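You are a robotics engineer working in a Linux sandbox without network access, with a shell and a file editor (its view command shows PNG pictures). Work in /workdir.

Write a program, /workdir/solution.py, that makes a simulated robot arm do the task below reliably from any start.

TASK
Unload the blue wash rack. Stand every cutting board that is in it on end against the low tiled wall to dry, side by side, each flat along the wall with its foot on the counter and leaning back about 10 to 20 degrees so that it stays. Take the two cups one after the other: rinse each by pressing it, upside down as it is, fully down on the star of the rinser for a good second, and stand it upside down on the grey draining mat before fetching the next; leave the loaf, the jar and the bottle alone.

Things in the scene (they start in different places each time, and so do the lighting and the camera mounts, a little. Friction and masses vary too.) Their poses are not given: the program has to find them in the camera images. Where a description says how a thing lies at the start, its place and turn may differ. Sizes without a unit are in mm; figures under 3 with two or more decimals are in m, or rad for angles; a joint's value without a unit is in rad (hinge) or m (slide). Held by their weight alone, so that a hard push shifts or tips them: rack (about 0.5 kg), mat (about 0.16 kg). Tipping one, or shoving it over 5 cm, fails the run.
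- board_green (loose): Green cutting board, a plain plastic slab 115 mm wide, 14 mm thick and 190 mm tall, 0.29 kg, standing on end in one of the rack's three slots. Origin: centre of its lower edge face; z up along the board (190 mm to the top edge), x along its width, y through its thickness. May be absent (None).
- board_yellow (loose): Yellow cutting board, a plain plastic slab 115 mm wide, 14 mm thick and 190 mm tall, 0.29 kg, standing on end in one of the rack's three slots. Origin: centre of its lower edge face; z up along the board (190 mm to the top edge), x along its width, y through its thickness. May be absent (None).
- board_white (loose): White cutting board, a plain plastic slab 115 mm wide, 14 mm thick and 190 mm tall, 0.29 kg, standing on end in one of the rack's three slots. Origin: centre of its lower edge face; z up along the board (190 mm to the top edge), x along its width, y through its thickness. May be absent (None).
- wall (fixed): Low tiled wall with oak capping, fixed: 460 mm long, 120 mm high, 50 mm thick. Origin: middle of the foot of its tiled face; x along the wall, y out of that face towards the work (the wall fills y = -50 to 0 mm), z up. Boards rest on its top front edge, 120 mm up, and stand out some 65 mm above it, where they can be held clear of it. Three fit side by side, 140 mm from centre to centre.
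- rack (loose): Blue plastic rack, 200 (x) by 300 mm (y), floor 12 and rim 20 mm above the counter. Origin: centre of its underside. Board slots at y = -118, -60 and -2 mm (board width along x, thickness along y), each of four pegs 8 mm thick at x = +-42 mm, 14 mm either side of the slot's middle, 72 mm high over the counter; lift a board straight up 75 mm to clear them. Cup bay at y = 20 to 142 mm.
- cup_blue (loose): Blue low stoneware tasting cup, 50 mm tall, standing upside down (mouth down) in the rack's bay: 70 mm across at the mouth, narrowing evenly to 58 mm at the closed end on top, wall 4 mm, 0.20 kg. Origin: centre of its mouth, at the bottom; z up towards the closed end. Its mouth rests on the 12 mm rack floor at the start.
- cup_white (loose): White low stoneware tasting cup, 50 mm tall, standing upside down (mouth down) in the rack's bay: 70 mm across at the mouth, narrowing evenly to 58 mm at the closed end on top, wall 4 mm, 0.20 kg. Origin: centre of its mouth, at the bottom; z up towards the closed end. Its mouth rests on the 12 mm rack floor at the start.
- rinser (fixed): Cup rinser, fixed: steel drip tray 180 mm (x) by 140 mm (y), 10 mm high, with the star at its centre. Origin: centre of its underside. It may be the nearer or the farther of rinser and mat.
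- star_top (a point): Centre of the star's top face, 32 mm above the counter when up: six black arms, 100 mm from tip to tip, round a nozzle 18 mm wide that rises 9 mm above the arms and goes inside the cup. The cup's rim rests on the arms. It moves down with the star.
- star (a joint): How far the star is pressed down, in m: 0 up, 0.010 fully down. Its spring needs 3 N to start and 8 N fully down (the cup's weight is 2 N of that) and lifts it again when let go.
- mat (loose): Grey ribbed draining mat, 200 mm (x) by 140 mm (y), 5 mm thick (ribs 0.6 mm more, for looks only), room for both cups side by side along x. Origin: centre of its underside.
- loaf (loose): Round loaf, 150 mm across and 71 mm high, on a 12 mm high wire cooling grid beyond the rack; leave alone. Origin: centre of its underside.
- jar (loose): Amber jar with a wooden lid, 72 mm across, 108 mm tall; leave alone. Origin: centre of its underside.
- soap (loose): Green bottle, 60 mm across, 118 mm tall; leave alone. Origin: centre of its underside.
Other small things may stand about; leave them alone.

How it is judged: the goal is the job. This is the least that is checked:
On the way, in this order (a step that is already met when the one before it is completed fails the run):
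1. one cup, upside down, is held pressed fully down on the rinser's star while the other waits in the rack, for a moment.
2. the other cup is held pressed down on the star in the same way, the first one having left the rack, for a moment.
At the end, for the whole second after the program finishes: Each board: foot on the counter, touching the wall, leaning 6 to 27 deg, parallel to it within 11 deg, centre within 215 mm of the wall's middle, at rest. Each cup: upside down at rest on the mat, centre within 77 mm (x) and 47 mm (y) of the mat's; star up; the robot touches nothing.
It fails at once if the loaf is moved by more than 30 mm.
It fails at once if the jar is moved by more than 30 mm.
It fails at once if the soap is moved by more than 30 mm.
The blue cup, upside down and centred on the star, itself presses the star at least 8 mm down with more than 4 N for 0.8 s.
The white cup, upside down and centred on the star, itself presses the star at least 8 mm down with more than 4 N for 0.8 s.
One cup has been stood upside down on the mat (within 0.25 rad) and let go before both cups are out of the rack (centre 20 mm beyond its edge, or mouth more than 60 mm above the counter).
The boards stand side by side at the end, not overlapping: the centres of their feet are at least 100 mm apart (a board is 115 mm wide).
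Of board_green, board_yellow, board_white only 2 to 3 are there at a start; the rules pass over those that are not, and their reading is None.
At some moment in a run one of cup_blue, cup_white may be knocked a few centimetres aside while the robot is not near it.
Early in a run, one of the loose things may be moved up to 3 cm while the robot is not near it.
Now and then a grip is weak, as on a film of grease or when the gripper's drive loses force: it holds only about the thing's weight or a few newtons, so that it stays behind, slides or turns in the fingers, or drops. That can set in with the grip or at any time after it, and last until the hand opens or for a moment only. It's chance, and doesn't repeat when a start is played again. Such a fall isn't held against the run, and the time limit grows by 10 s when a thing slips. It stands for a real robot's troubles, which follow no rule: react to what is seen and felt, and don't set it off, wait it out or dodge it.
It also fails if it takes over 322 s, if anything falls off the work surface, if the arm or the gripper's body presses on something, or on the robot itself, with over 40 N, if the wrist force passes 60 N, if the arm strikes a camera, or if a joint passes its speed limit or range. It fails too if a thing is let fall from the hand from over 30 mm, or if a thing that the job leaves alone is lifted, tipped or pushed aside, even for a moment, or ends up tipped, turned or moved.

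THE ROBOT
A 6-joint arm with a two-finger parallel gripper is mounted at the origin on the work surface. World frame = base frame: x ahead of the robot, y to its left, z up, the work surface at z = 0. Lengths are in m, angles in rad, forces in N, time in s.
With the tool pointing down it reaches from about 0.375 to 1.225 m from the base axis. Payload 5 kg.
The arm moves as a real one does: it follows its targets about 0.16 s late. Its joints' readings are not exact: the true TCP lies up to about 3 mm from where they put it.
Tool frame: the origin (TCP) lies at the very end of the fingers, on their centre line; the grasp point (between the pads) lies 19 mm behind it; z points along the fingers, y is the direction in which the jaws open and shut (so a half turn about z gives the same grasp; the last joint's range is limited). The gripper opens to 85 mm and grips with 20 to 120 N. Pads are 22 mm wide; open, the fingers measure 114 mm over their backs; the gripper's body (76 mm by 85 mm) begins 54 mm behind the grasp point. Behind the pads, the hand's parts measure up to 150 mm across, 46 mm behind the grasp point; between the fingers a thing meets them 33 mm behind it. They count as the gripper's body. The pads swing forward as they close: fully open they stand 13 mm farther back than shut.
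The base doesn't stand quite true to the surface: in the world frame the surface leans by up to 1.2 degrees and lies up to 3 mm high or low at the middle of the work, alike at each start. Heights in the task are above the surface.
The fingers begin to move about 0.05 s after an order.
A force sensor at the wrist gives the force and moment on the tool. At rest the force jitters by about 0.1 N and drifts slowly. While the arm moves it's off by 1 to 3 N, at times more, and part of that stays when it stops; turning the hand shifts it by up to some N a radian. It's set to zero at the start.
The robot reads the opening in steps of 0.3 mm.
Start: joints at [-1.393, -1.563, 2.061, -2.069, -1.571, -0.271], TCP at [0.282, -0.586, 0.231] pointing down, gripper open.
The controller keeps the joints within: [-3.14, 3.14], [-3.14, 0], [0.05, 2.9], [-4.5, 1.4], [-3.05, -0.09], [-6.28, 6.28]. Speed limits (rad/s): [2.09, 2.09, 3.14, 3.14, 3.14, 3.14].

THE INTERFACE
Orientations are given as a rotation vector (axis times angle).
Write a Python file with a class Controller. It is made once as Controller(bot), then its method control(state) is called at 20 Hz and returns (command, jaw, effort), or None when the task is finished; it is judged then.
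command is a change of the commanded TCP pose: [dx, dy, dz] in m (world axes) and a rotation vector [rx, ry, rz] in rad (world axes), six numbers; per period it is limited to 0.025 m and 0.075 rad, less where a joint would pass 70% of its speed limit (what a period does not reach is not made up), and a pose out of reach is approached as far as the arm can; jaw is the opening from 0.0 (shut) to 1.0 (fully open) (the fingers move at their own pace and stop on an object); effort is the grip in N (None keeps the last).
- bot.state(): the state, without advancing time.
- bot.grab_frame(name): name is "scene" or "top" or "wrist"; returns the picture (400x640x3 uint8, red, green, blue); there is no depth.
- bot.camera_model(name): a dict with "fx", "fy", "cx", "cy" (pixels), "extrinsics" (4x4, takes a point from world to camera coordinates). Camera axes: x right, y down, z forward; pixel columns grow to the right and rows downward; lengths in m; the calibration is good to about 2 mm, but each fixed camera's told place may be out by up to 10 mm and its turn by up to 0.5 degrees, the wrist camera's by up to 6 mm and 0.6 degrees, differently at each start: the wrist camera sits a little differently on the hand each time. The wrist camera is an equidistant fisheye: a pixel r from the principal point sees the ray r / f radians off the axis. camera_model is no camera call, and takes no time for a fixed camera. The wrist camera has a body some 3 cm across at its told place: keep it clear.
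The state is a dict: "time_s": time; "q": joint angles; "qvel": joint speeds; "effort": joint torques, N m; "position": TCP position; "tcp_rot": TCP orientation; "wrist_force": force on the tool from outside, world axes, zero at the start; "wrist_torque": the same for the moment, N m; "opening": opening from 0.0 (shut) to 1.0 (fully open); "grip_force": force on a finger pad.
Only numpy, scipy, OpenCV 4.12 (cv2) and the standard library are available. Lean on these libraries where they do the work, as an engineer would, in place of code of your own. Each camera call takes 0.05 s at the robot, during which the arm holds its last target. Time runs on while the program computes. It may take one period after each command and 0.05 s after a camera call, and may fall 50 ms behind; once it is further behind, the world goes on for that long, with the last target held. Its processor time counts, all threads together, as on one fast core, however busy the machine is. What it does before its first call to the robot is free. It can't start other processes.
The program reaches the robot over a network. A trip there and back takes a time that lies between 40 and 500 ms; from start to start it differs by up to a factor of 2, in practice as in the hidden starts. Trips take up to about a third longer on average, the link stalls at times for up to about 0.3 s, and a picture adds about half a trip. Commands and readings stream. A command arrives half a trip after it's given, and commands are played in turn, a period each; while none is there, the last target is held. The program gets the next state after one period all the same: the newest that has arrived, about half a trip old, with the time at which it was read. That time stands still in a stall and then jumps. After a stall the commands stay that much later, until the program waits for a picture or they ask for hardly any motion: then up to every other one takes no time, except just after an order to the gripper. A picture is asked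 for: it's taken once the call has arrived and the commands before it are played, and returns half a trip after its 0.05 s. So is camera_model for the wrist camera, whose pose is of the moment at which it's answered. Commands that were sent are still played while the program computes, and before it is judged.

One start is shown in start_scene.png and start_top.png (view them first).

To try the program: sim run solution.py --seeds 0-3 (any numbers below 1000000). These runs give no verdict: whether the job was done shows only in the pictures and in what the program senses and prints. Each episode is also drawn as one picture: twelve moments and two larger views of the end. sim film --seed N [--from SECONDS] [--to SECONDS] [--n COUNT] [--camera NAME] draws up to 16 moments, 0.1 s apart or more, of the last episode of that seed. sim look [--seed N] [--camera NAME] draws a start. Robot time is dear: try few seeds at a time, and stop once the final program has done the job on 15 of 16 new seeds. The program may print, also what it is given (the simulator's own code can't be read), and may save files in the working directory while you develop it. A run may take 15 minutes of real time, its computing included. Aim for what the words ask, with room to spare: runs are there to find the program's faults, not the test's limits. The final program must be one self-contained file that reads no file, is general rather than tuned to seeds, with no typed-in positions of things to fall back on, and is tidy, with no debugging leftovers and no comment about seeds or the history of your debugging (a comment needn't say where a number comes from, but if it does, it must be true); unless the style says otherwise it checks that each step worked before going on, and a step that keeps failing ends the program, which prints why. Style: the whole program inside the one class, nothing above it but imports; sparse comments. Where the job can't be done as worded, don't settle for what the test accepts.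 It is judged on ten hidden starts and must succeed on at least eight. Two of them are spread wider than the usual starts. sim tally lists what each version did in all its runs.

View /workdir/start_scene.png

View /workdir/start_top.png

```bash
cd /workdir; ls -la; sim --help; sim run --help; sim look --help; sim film --help; nproc; python3 -c "import cv2,scipy,numpy;print(cv2.__version__,scipy.__version__,numpy.__version__)"
```

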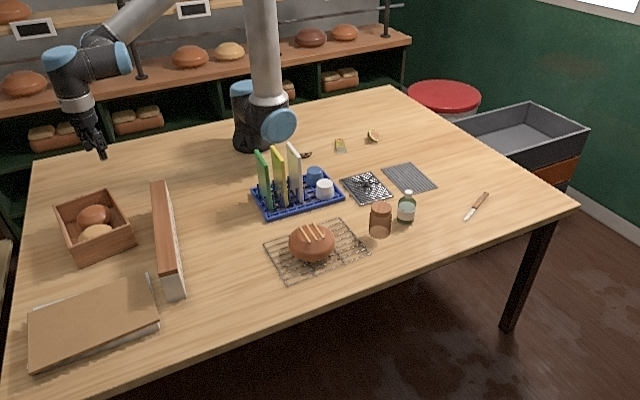

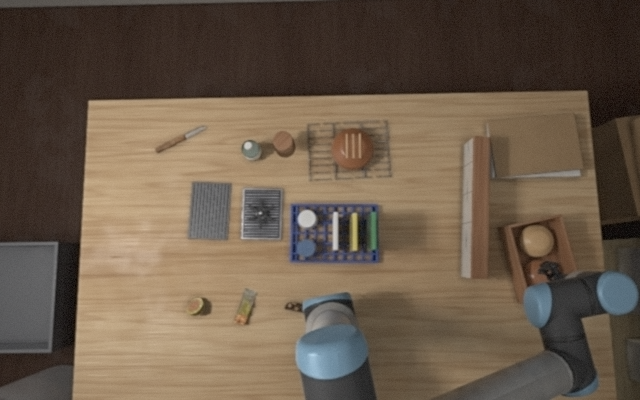

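```text
total 752
drwxr-xr-x  3 agent agent   4096 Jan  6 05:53 .
drwxr-xr-x 23 root  root    4096 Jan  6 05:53 ..
drwxr-xr-x  2 agent agent   4096 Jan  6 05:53 pics
-rw-r--r--  1 agent agent 410314 Jan  1  1970 start_scene.png
-rw-r--r--  1 agent agent 342649 Jan  1  1970 start_top.png
usage: sim [-h] {run,look,film,tally} ...

positional arguments:
  {run,look,film,tally}

options:
  -h, --help            show this help message and exit
usage: sim run [-h] [--seeds SEEDS] [--film] program

positional arguments:
  program

options:
  -h, --help     show this help message and exit
  --seeds SEEDS
  --film
usage: sim look [-h] [--seed SEED] [--camera CAMERA]

options:
  -h, --help       show this help message and exit
  --seed SEED
  --camera CAMERA
usage: sim film [-h] [--seed SEED] [--from START] [--to STOP] [--n N]
                [--camera CAMERA]

options:
  -h, --help       show this help message and exit
  --seed SEED
  --from START
  --to STOP
  --n N
  --camera CAMERA
4
4.12.0 1.16.1 2.3.5
```

```bash
cd /workdir; mkdir -p dev; cat > dev/probe.py <<'E'
import numpy as np, cv2, pickle, time, os
class Controller:
    def __init__(s,bot):
        s.bot=bot
    def control(s,st):
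        d={'st':st}
        for n in ('top','scene','wrist'):
            d[n]=(s.bot.grab_frame(n),s.bot.camera_model(n))
            print(n,d[n][1],s.bot.state()['time_s'])
        print(st, os.getcwd())
        pickle.dump(d,open('/workdir/dev/p_%d.pkl'%time.time_ns(),'wb'))
        return None
E
time sim run dev/probe.py --seeds 0-0; ls dev pics; time sim look --seed 1 --camera top;  sim look --seed 2
```

```text
seed 0: ran (2.21 s)
  peaks (forces smoothed over 0.04 s; joint_speed as a share of its limit): {'wrist_N': 0.04, 'joint_speed': 0.0}
  printed:
    top {'fx': 455.56590193058975, 'fy': 455.56590193058975, 'cx': 320.21721846460974, 'cy': 195.55823720087747, 'extrinsics': array([[-0.01010072, -0.99990932, -0.00890683,  0.04772646],
           [-0.98627424,  0.01143025, -0.16471938,  0.59470288],
           [ 0.16480625,  0.00712079, -0.98630026,  1.47846273],
           [ 0.        ,  0.        ,  0.        ,  1.        ]])} 0.175
    scene {'fx': 424.27354296499436, 'fy': 424.27354296499436, 'cx': 320.31117380210827, 'cy': 199.1586477839659, 'extrinsics': array([[ 0.41380806,  0.9101364 ,  0.02036256, -0.29472231],
           [ 0.57191989, -0.24249993, -0.78364623, -0.27324906],
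           [-0.70828704,  0.33592488, -0.62087354,  1.89886461],
           [ 0.        ,  0.        ,  0.        ,  1.        ]])} 0.45
    wrist {'fx': 309.70691628693146, 'fy': 309.70691628693146, 'cx': 320.1439776408505, 'cy': 199.22721794843505, 'extrinsics': array([[-9.01097438e-01, -4.33616601e-01, -2.25587571e-04,
             1.14638164e-02],
           [-4.15854748e-01,  8.64038971e-01,  2.83727836e-01,
             5.86625082e-01],
           [-1.22834184e-01,  2.55760238e-01, -9.58904825e-01,
             5.63813963e-01],
           [ 0.00000000e+00,  0.00000000e+00,  0.00000000e+00,
             1.00000000e+00]])} 0.8417
    {'time_s': 0.0, 'q': array([-1.39301306, -1.56330707,  2.0612248 , -2.06879495, -1.57080034,
           -0.27103404]), 'qvel': array([ 1.17650322e-03, -6.62689384e-04, -2.42210309e-03, -1.58249761e-03,
           -2.41907616e-03, -6.95449225e-05]), 'effort': array([-8.70556338e-01, -4.19237813e+01, -4.15390335e+01, -4.17612264e+00,
           -4.71532430e-02,  1.77176751e-02]), 'position': array([ 0.2820133 , -0.58564013,  0.23133455]), 'tcp_rot': array([ 2.66002494e+00, -1.67137040e+00,  8.08963550e-05]), 'wrist_force': array([0., 0., 0.]), 'wrist_torque': array([-6.58274861e-05, -9.26213760e-04,  5.60276336e-04]), 'grip_force': 0.0, 'opening': 1.0011709601873535} /workdir
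1 run
dev:
p_1799215116674218020.pkl
probe.py

pics:
picture: /workdir/pics/look_1.png
picture: /workdir/pics/look_2.png

real	0m5.867s
user	0m0.029s
sys	0m0.009s

real	0m3.115s
user	0m0.035s
sys	0m0.011s
```

```bash
cd /workdir; time sim run dev/probe.py --seeds 1-11 | grep -E "^seed|\} [0-9]"; ls dev pics; cat > dev/mont.py <<'E'
import pickle,glob,cv2,numpy as np
fs=sorted(glob.glob('/workdir/dev/p_*.pkl'))
D=[pickle.load(open(f,'rb')) for f in fs]
for n in ('top','scene'):
    ims=[d[n][0][...,::-1] for d in D][:12]
    cv2.imwrite(f'/workdir/dev/m_{n}.png',np.vstack([np.hstack(ims[i:i+3]) for i in range(0,12,3)]))
cv2.imwrite('/workdir/dev/w.png',D[0]['wrist'][0][...,::-1])
from scipy.spatial.transform import Rotation as R
np.set_printoptions(precision=4,suppress=True)
for d in D:
    T=np.eye(4);T[:3,:3]=R.from_rotvec(d['st']['tcp_rot']).as_matrix();T[:3,3]=d['st']['position']
    C=np.linalg.inv(T)@np.linalg.inv(d['wrist'][1]['extrinsics'])
    print(C[:3,3],R.from_matrix(C[:3,:3]).as_rotvec(),d['wrist'][1]['fx'],np.linalg.inv(d['top'][1]['extrinsics'])[:3,3],np.linalg.inv(d['scene'][1]['extrinsics'])[:3,3])
print(C)
E
python3 dev/mont.py
```

View /workdir/dev/m_top.png

View /workdir/dev/m_scene.png

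View /workdir/dev/w.png

```text
seed 1: ran (2.54 s)
           [ 0.        ,  0.        ,  0.        ,  1.        ]])} 0.2417
           [ 0.        ,  0.        ,  0.        ,  1.        ]])} 0.5917
             1.00000000e+00]])} 1.15
seed 2: ran (2.37 s)
           [ 0.        ,  0.        ,  0.        ,  1.        ]])} 0.25
             1.00000000e+00]])} 0.5333
             1.00000000e+00]])} 0.9917
seed 3: ran (2.73 s)
           [ 0.        ,  0.        ,  0.        ,  1.        ]])} 0.2833
           [ 0.        ,  0.        ,  0.        ,  1.        ]])} 0.6417
             1.00000000e+00]])} 1.3167
seed 4: ran (2.57 s)
           [ 0.        ,  0.        ,  0.        ,  1.        ]])} 0.2667
           [ 0.        ,  0.        ,  0.        ,  1.        ]])} 0.6167
             1.00000000e+00]])} 1.175
seed 5: ran (2.32 s)
           [ 0.        ,  0.        ,  0.        ,  1.        ]])} 0.1167
           [ 0.        ,  0.        ,  0.        ,  1.        ]])} 0.5333
             1.00000000e+00]])} 0.9417
seed 6: ran (2.17 s)
           [ 0.        ,  0.        ,  0.        ,  1.        ]])} 0.175
           [ 0.        ,  0.        ,  0.        ,  1.        ]])} 0.4167
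             1.00000000e+00]])} 0.8
seed 7: ran (2.96 s)
           [ 0.        ,  0.        ,  0.        ,  1.        ]])} 0.3167
           [ 0.        ,  0.        ,  0.        ,  1.        ]])} 0.7667
             1.00000000e+00]])} 1.5333
seed 8: ran (2.23 s)
           [ 0.        ,  0.        ,  0.        ,  1.        ]])} 0.2083
             1.00000000e+00]])} 0.475
             1.00000000e+00]])} 0.8667
seed 9: ran (2.23 s)
           [ 0.        ,  0.        ,  0.        ,  1.        ]])} 0.175
           [ 0.        ,  0.        ,  0.        ,  1.        ]])} 0.4333
             1.00000000e+00]])} 0.85
seed 10: ran (2.79 s)
           [ 0.        ,  0.        ,  0.        ,  1.        ]])} 0.2833
           [ 0.        ,  0.        ,  0.        ,  1.        ]])} 0.6583
             1.00000000e+00]])} 1.3833
seed 11: ran (2.33 s)
           [ 0.        ,  0.        ,  0.        ,  1.        ]])} 0.2167
           [ 0.        ,  0.        ,  0.        ,  1.        ]])} 0.5
             1.00000000e+00]])} 0.95
dev:
p_1799215116674218020.pkl
p_1799215422034134618.pkl
p_1799215422266954343.pkl
p_1799215423412752860.pkl
p_1799215423501562370.pkl
p_1799215427414878034.pkl
p_1799215427631273678.pkl
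p_1799215429423083897.pkl
p_1799215429967755145.pkl
p_1799215432497311452.pkl
p_1799215433434936783.pkl
p_1799215435062090512.pkl
probe.py

pics:
look_1.png
look_2.png
[ 0.0725 -0.0112 -0.1429] [-0.2256 -0.2261  1.5592] 309.70691628693146 [0.3434 0.0304 1.5566] [ 1.6232 -0.4359  0.9708]
[ 0.0725 -0.0112 -0.1429] [-0.2256 -0.2261  1.5592] 309.70691628693146 [0.3354 0.0573 1.5844] [ 1.6415 -0.4264  0.953 ]
[ 0.0725 -0.0112 -0.1429] [-0.2257 -0.2261  1.5592] 309.70691628693146 [0.3206 0.0423 1.5743] [ 1.6283 -0.4558  0.9285]
[ 0.0725 -0.0112 -0.1429] [-0.2256 -0.2261  1.5592] 309.70691628693146 [0.3225 0.0286 1.5758] [ 1.6391 -0.4171  0.9577]
[ 0.0725 -0.0112 -0.1429] [-0.2257 -0.2261  1.5592] 309.70691628693146 [0.348  0.0407 1.5845] [ 1.642  -0.4409  0.9544]
[ 0.0725 -0.0112 -0.1428] [-0.2257 -0.2261  1.5593] 309.70691628693146 [0.3328 0.0529 1.565 ] [ 1.6316 -0.4454  0.9551]
[ 0.0725 -0.0112 -0.1428] [-0.2256 -0.2261  1.5592] 309.70691628693146 [0.3581 0.0279 1.5704] [ 1.6259 -0.4383  0.9628]
[ 0.0725 -0.0112 -0.1428] [-0.2257 -0.2261  1.5592] 309.70691628693146 [0.3546 0.0476 1.574 ] [ 1.6594 -0.4339  0.9293]
[ 0.0725 -0.0112 -0.1429] [-0.2257 -0.2261  1.5592] 309.70691628693146 [0.3167 0.0309 1.5591] [ 1.617  -0.4494  0.9291]
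[ 0.0725 -0.0111 -0.1429] [-0.2256 -0.2261  1.5592] 309.70691628693146 [0.3355 0.0425 1.5811] [ 1.6287 -0.4264  0.9418]
[ 0.0725 -0.0112 -0.1429] [-0.2256 -0.2261  1.5592] 309.70691628693146 [0.3597 0.0288 1.5858] [ 1.6265 -0.4272  0.954 ]
[ 0.0725 -0.0112 -0.1428] [-0.2257 -0.2262  1.5592] 309.70691628693146 [0.3273 0.0327 1.5865] [ 1.6174 -0.4182  0.9529]
[[-0.0003 -0.9589 -0.2839  0.0725]
 [ 1.     -0.0002 -0.0003 -0.0112]
 [ 0.0003 -0.2839  0.9589 -0.1428]
 [ 0.      0.      0.      1.    ]]

real	0m18.725s
user	0m0.042s
sys	0m0.004s
```

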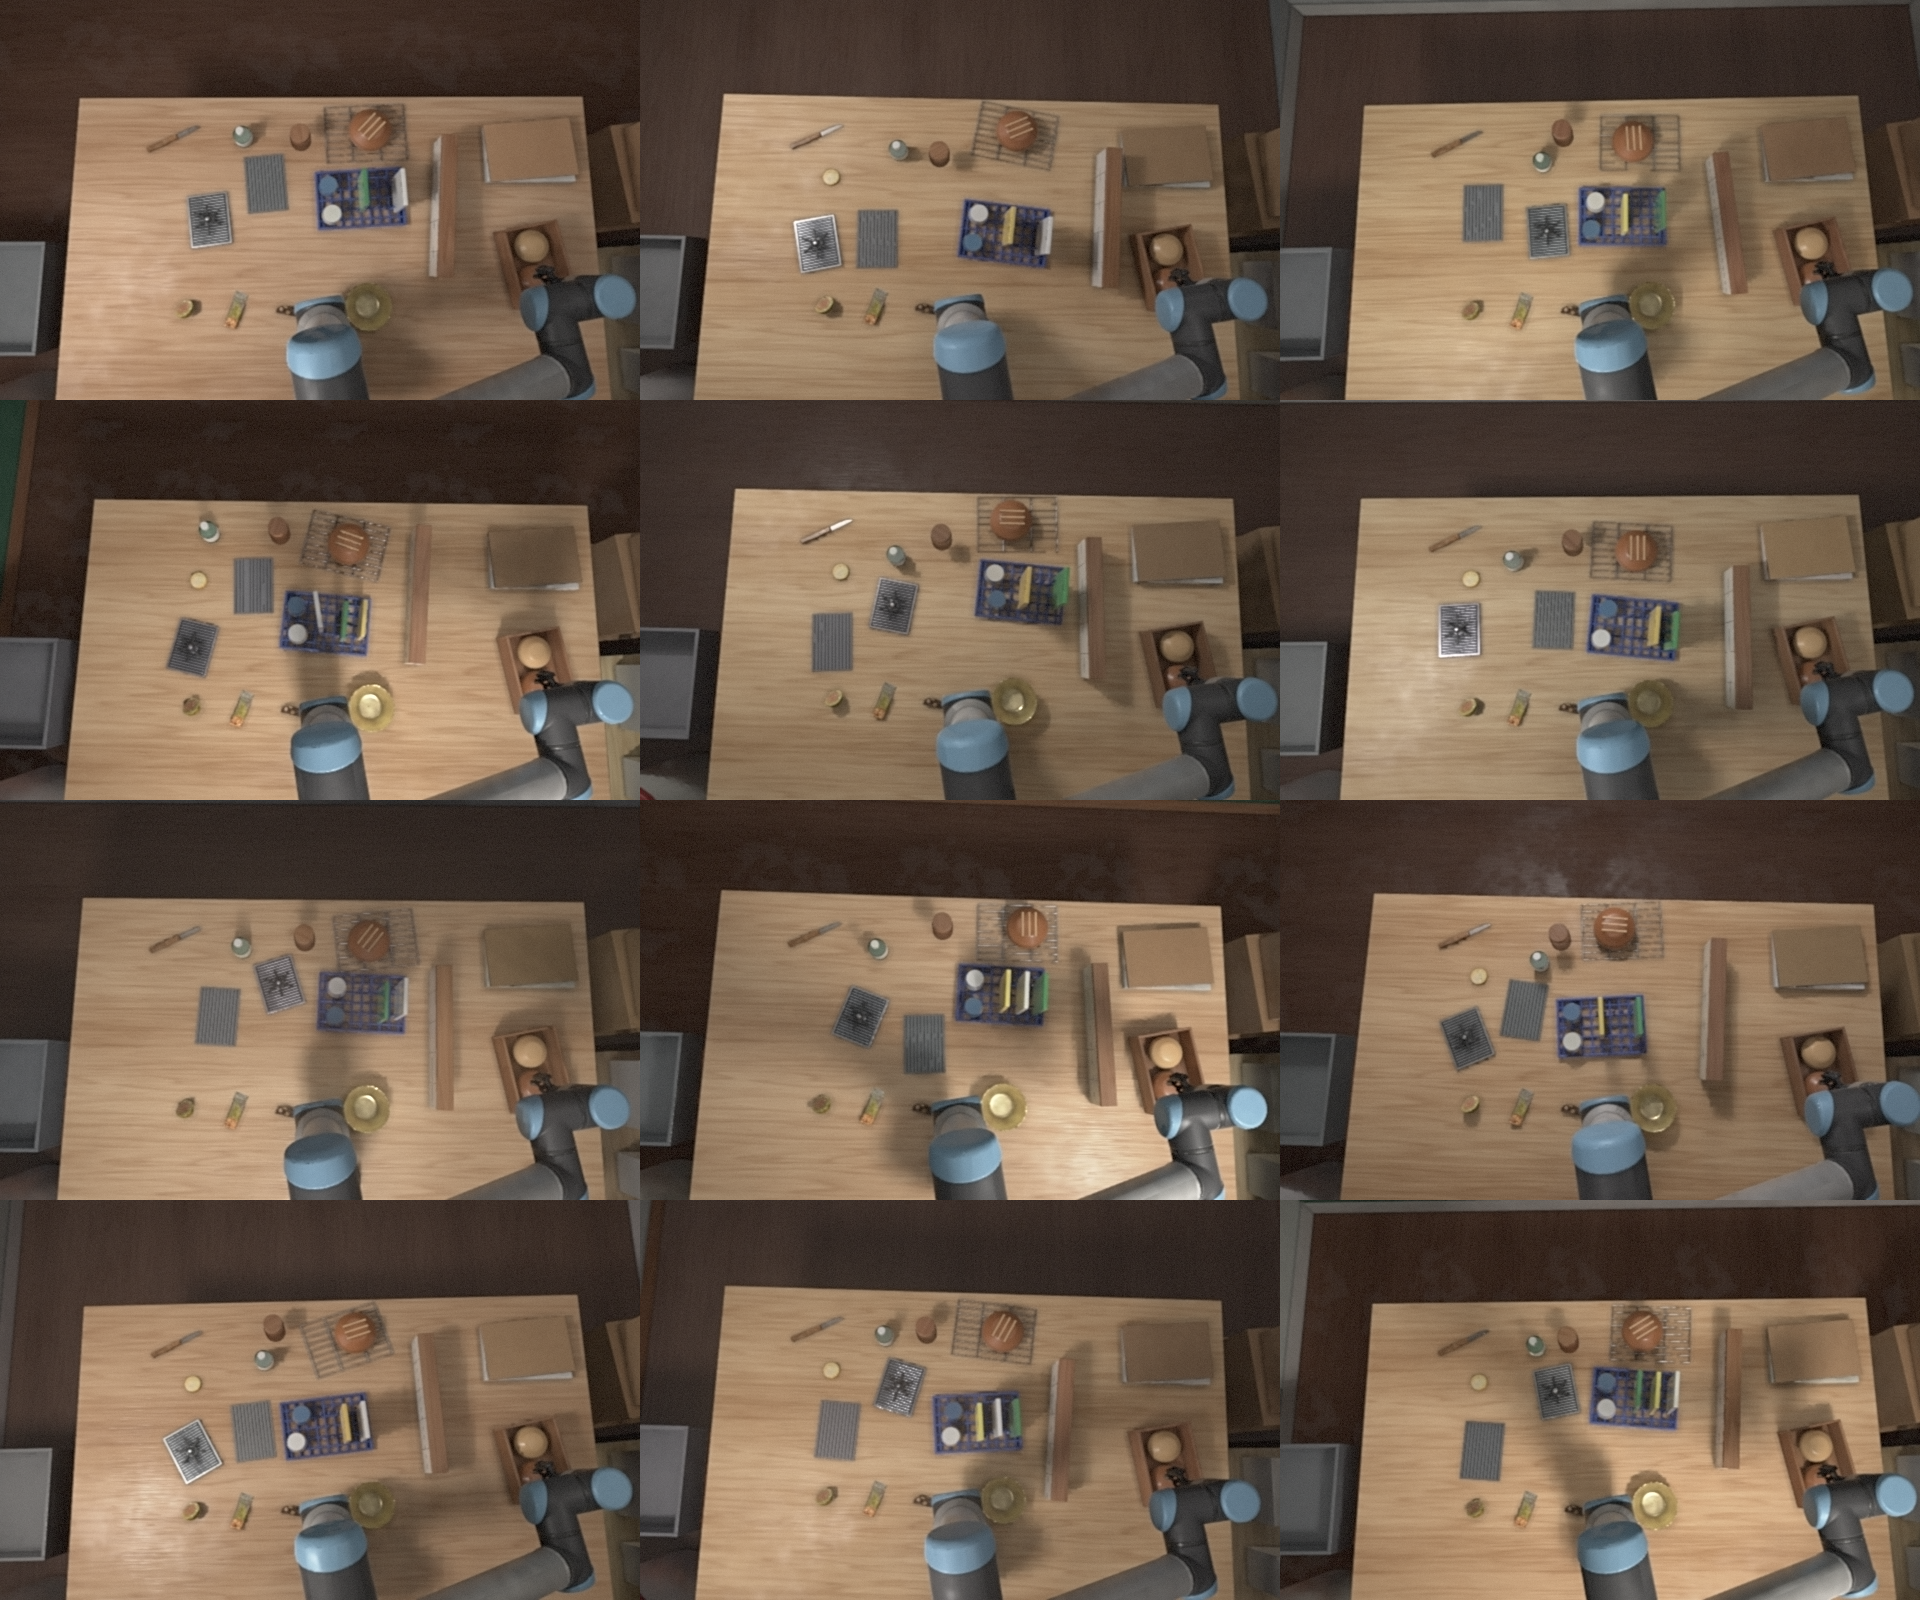

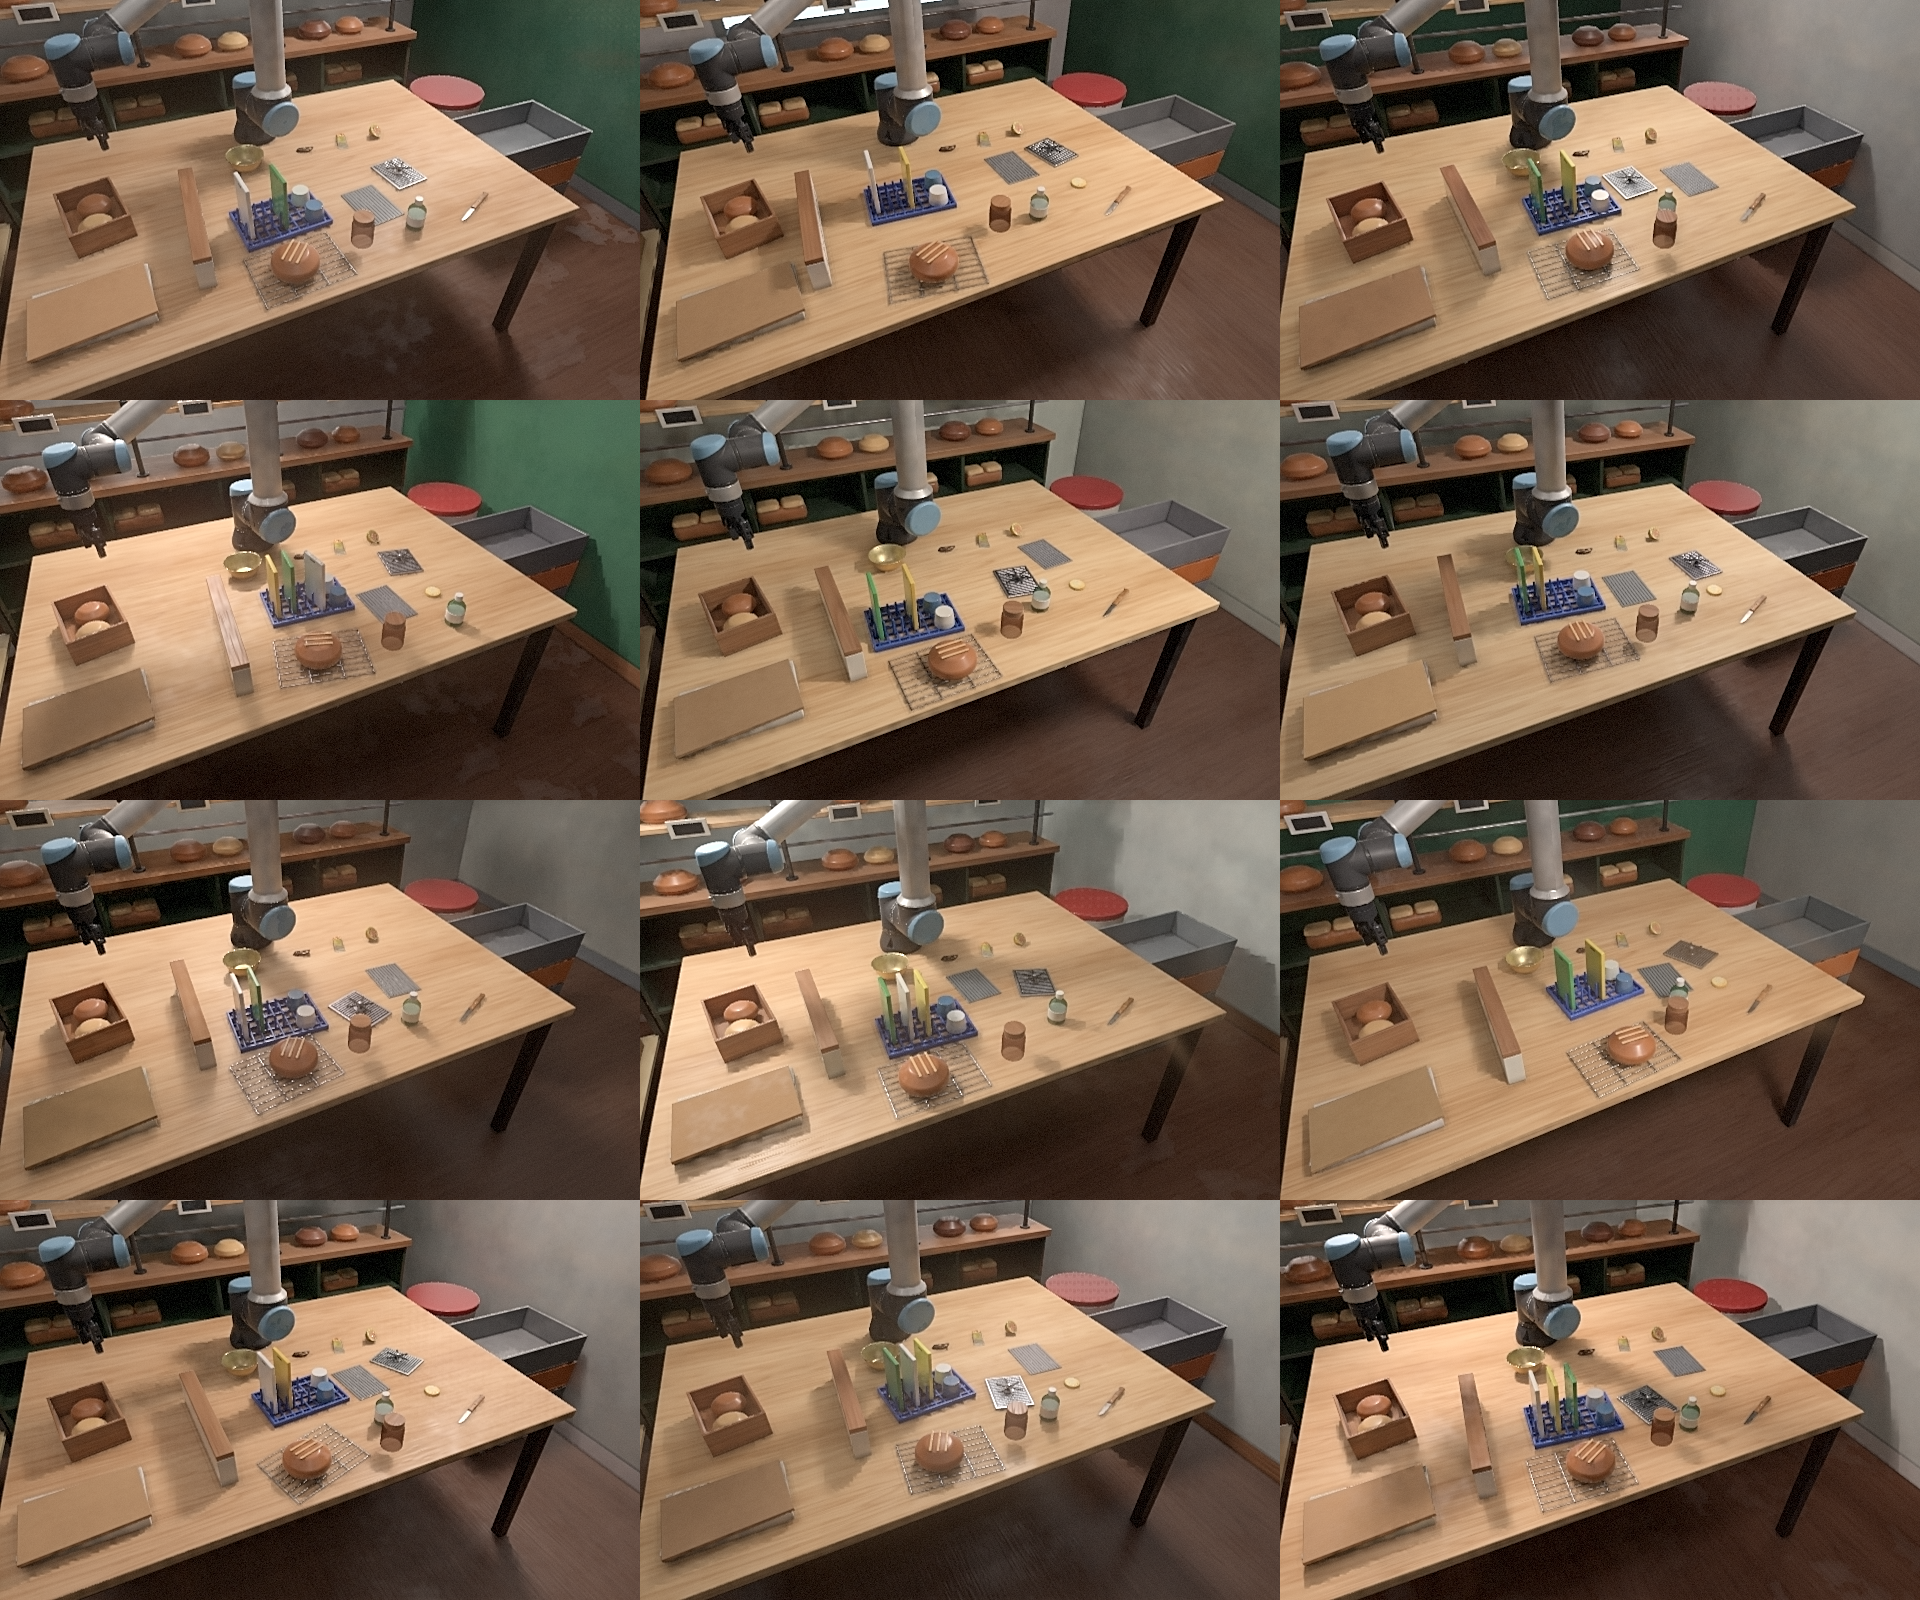

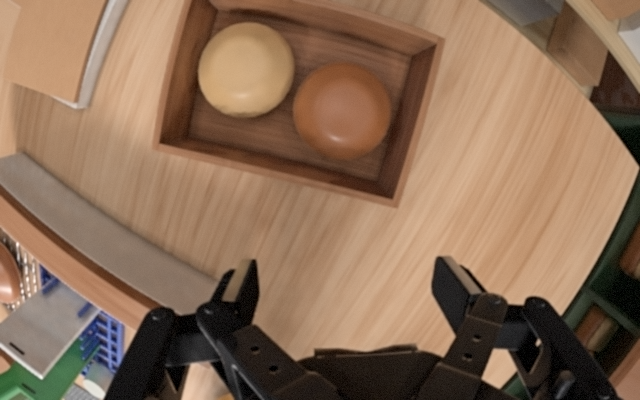

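```bash
cd /workdir; cat > dev/o.py <<'E'
import pickle,glob,cv2,numpy as np
fs=sorted(glob.glob('/workdir/dev/p_*.pkl'))
D=[pickle.load(open(f,'rb')) for f in fs]
def ortho(im,m,z,res=.003):
    X,Y=np.meshgrid(np.arange(.25,1.1,res),np.arange(-.7,.8,res),indexing='ij')
    P=np.stack([X,Y,X*0+z],-1)@m['extrinsics'][:3,:3].T+m['extrinsics'][:3,3]
    return cv2.remap(im,(P[...,0]/P[...,2]*m['fx']+m['cx']).astype('f'),(P[...,1]/P[...,2]*m['fy']+m['cy']).astype('f'),cv2.INTER_CUBIC)
rows=[]
for i in (0,3,6,8):
    r=[]
    for n in ('top','scene'):
        o=ortho(*D[i][n],.12); f=np.log(cv2.GaussianBlur(o.astype('f'),(0,0),1)+5)
        r+=[o[...,::-1],cv2.cvtColor(np.clip((f[...,0]-f[...,1])*500,0,255).astype('uint8'),8)]
    rows.append(np.hstack(r))
cv2.imwrite('dev/a.png',np.vstack(rows))
E
python3 dev/o.py
```

View /workdir/dev/a.png

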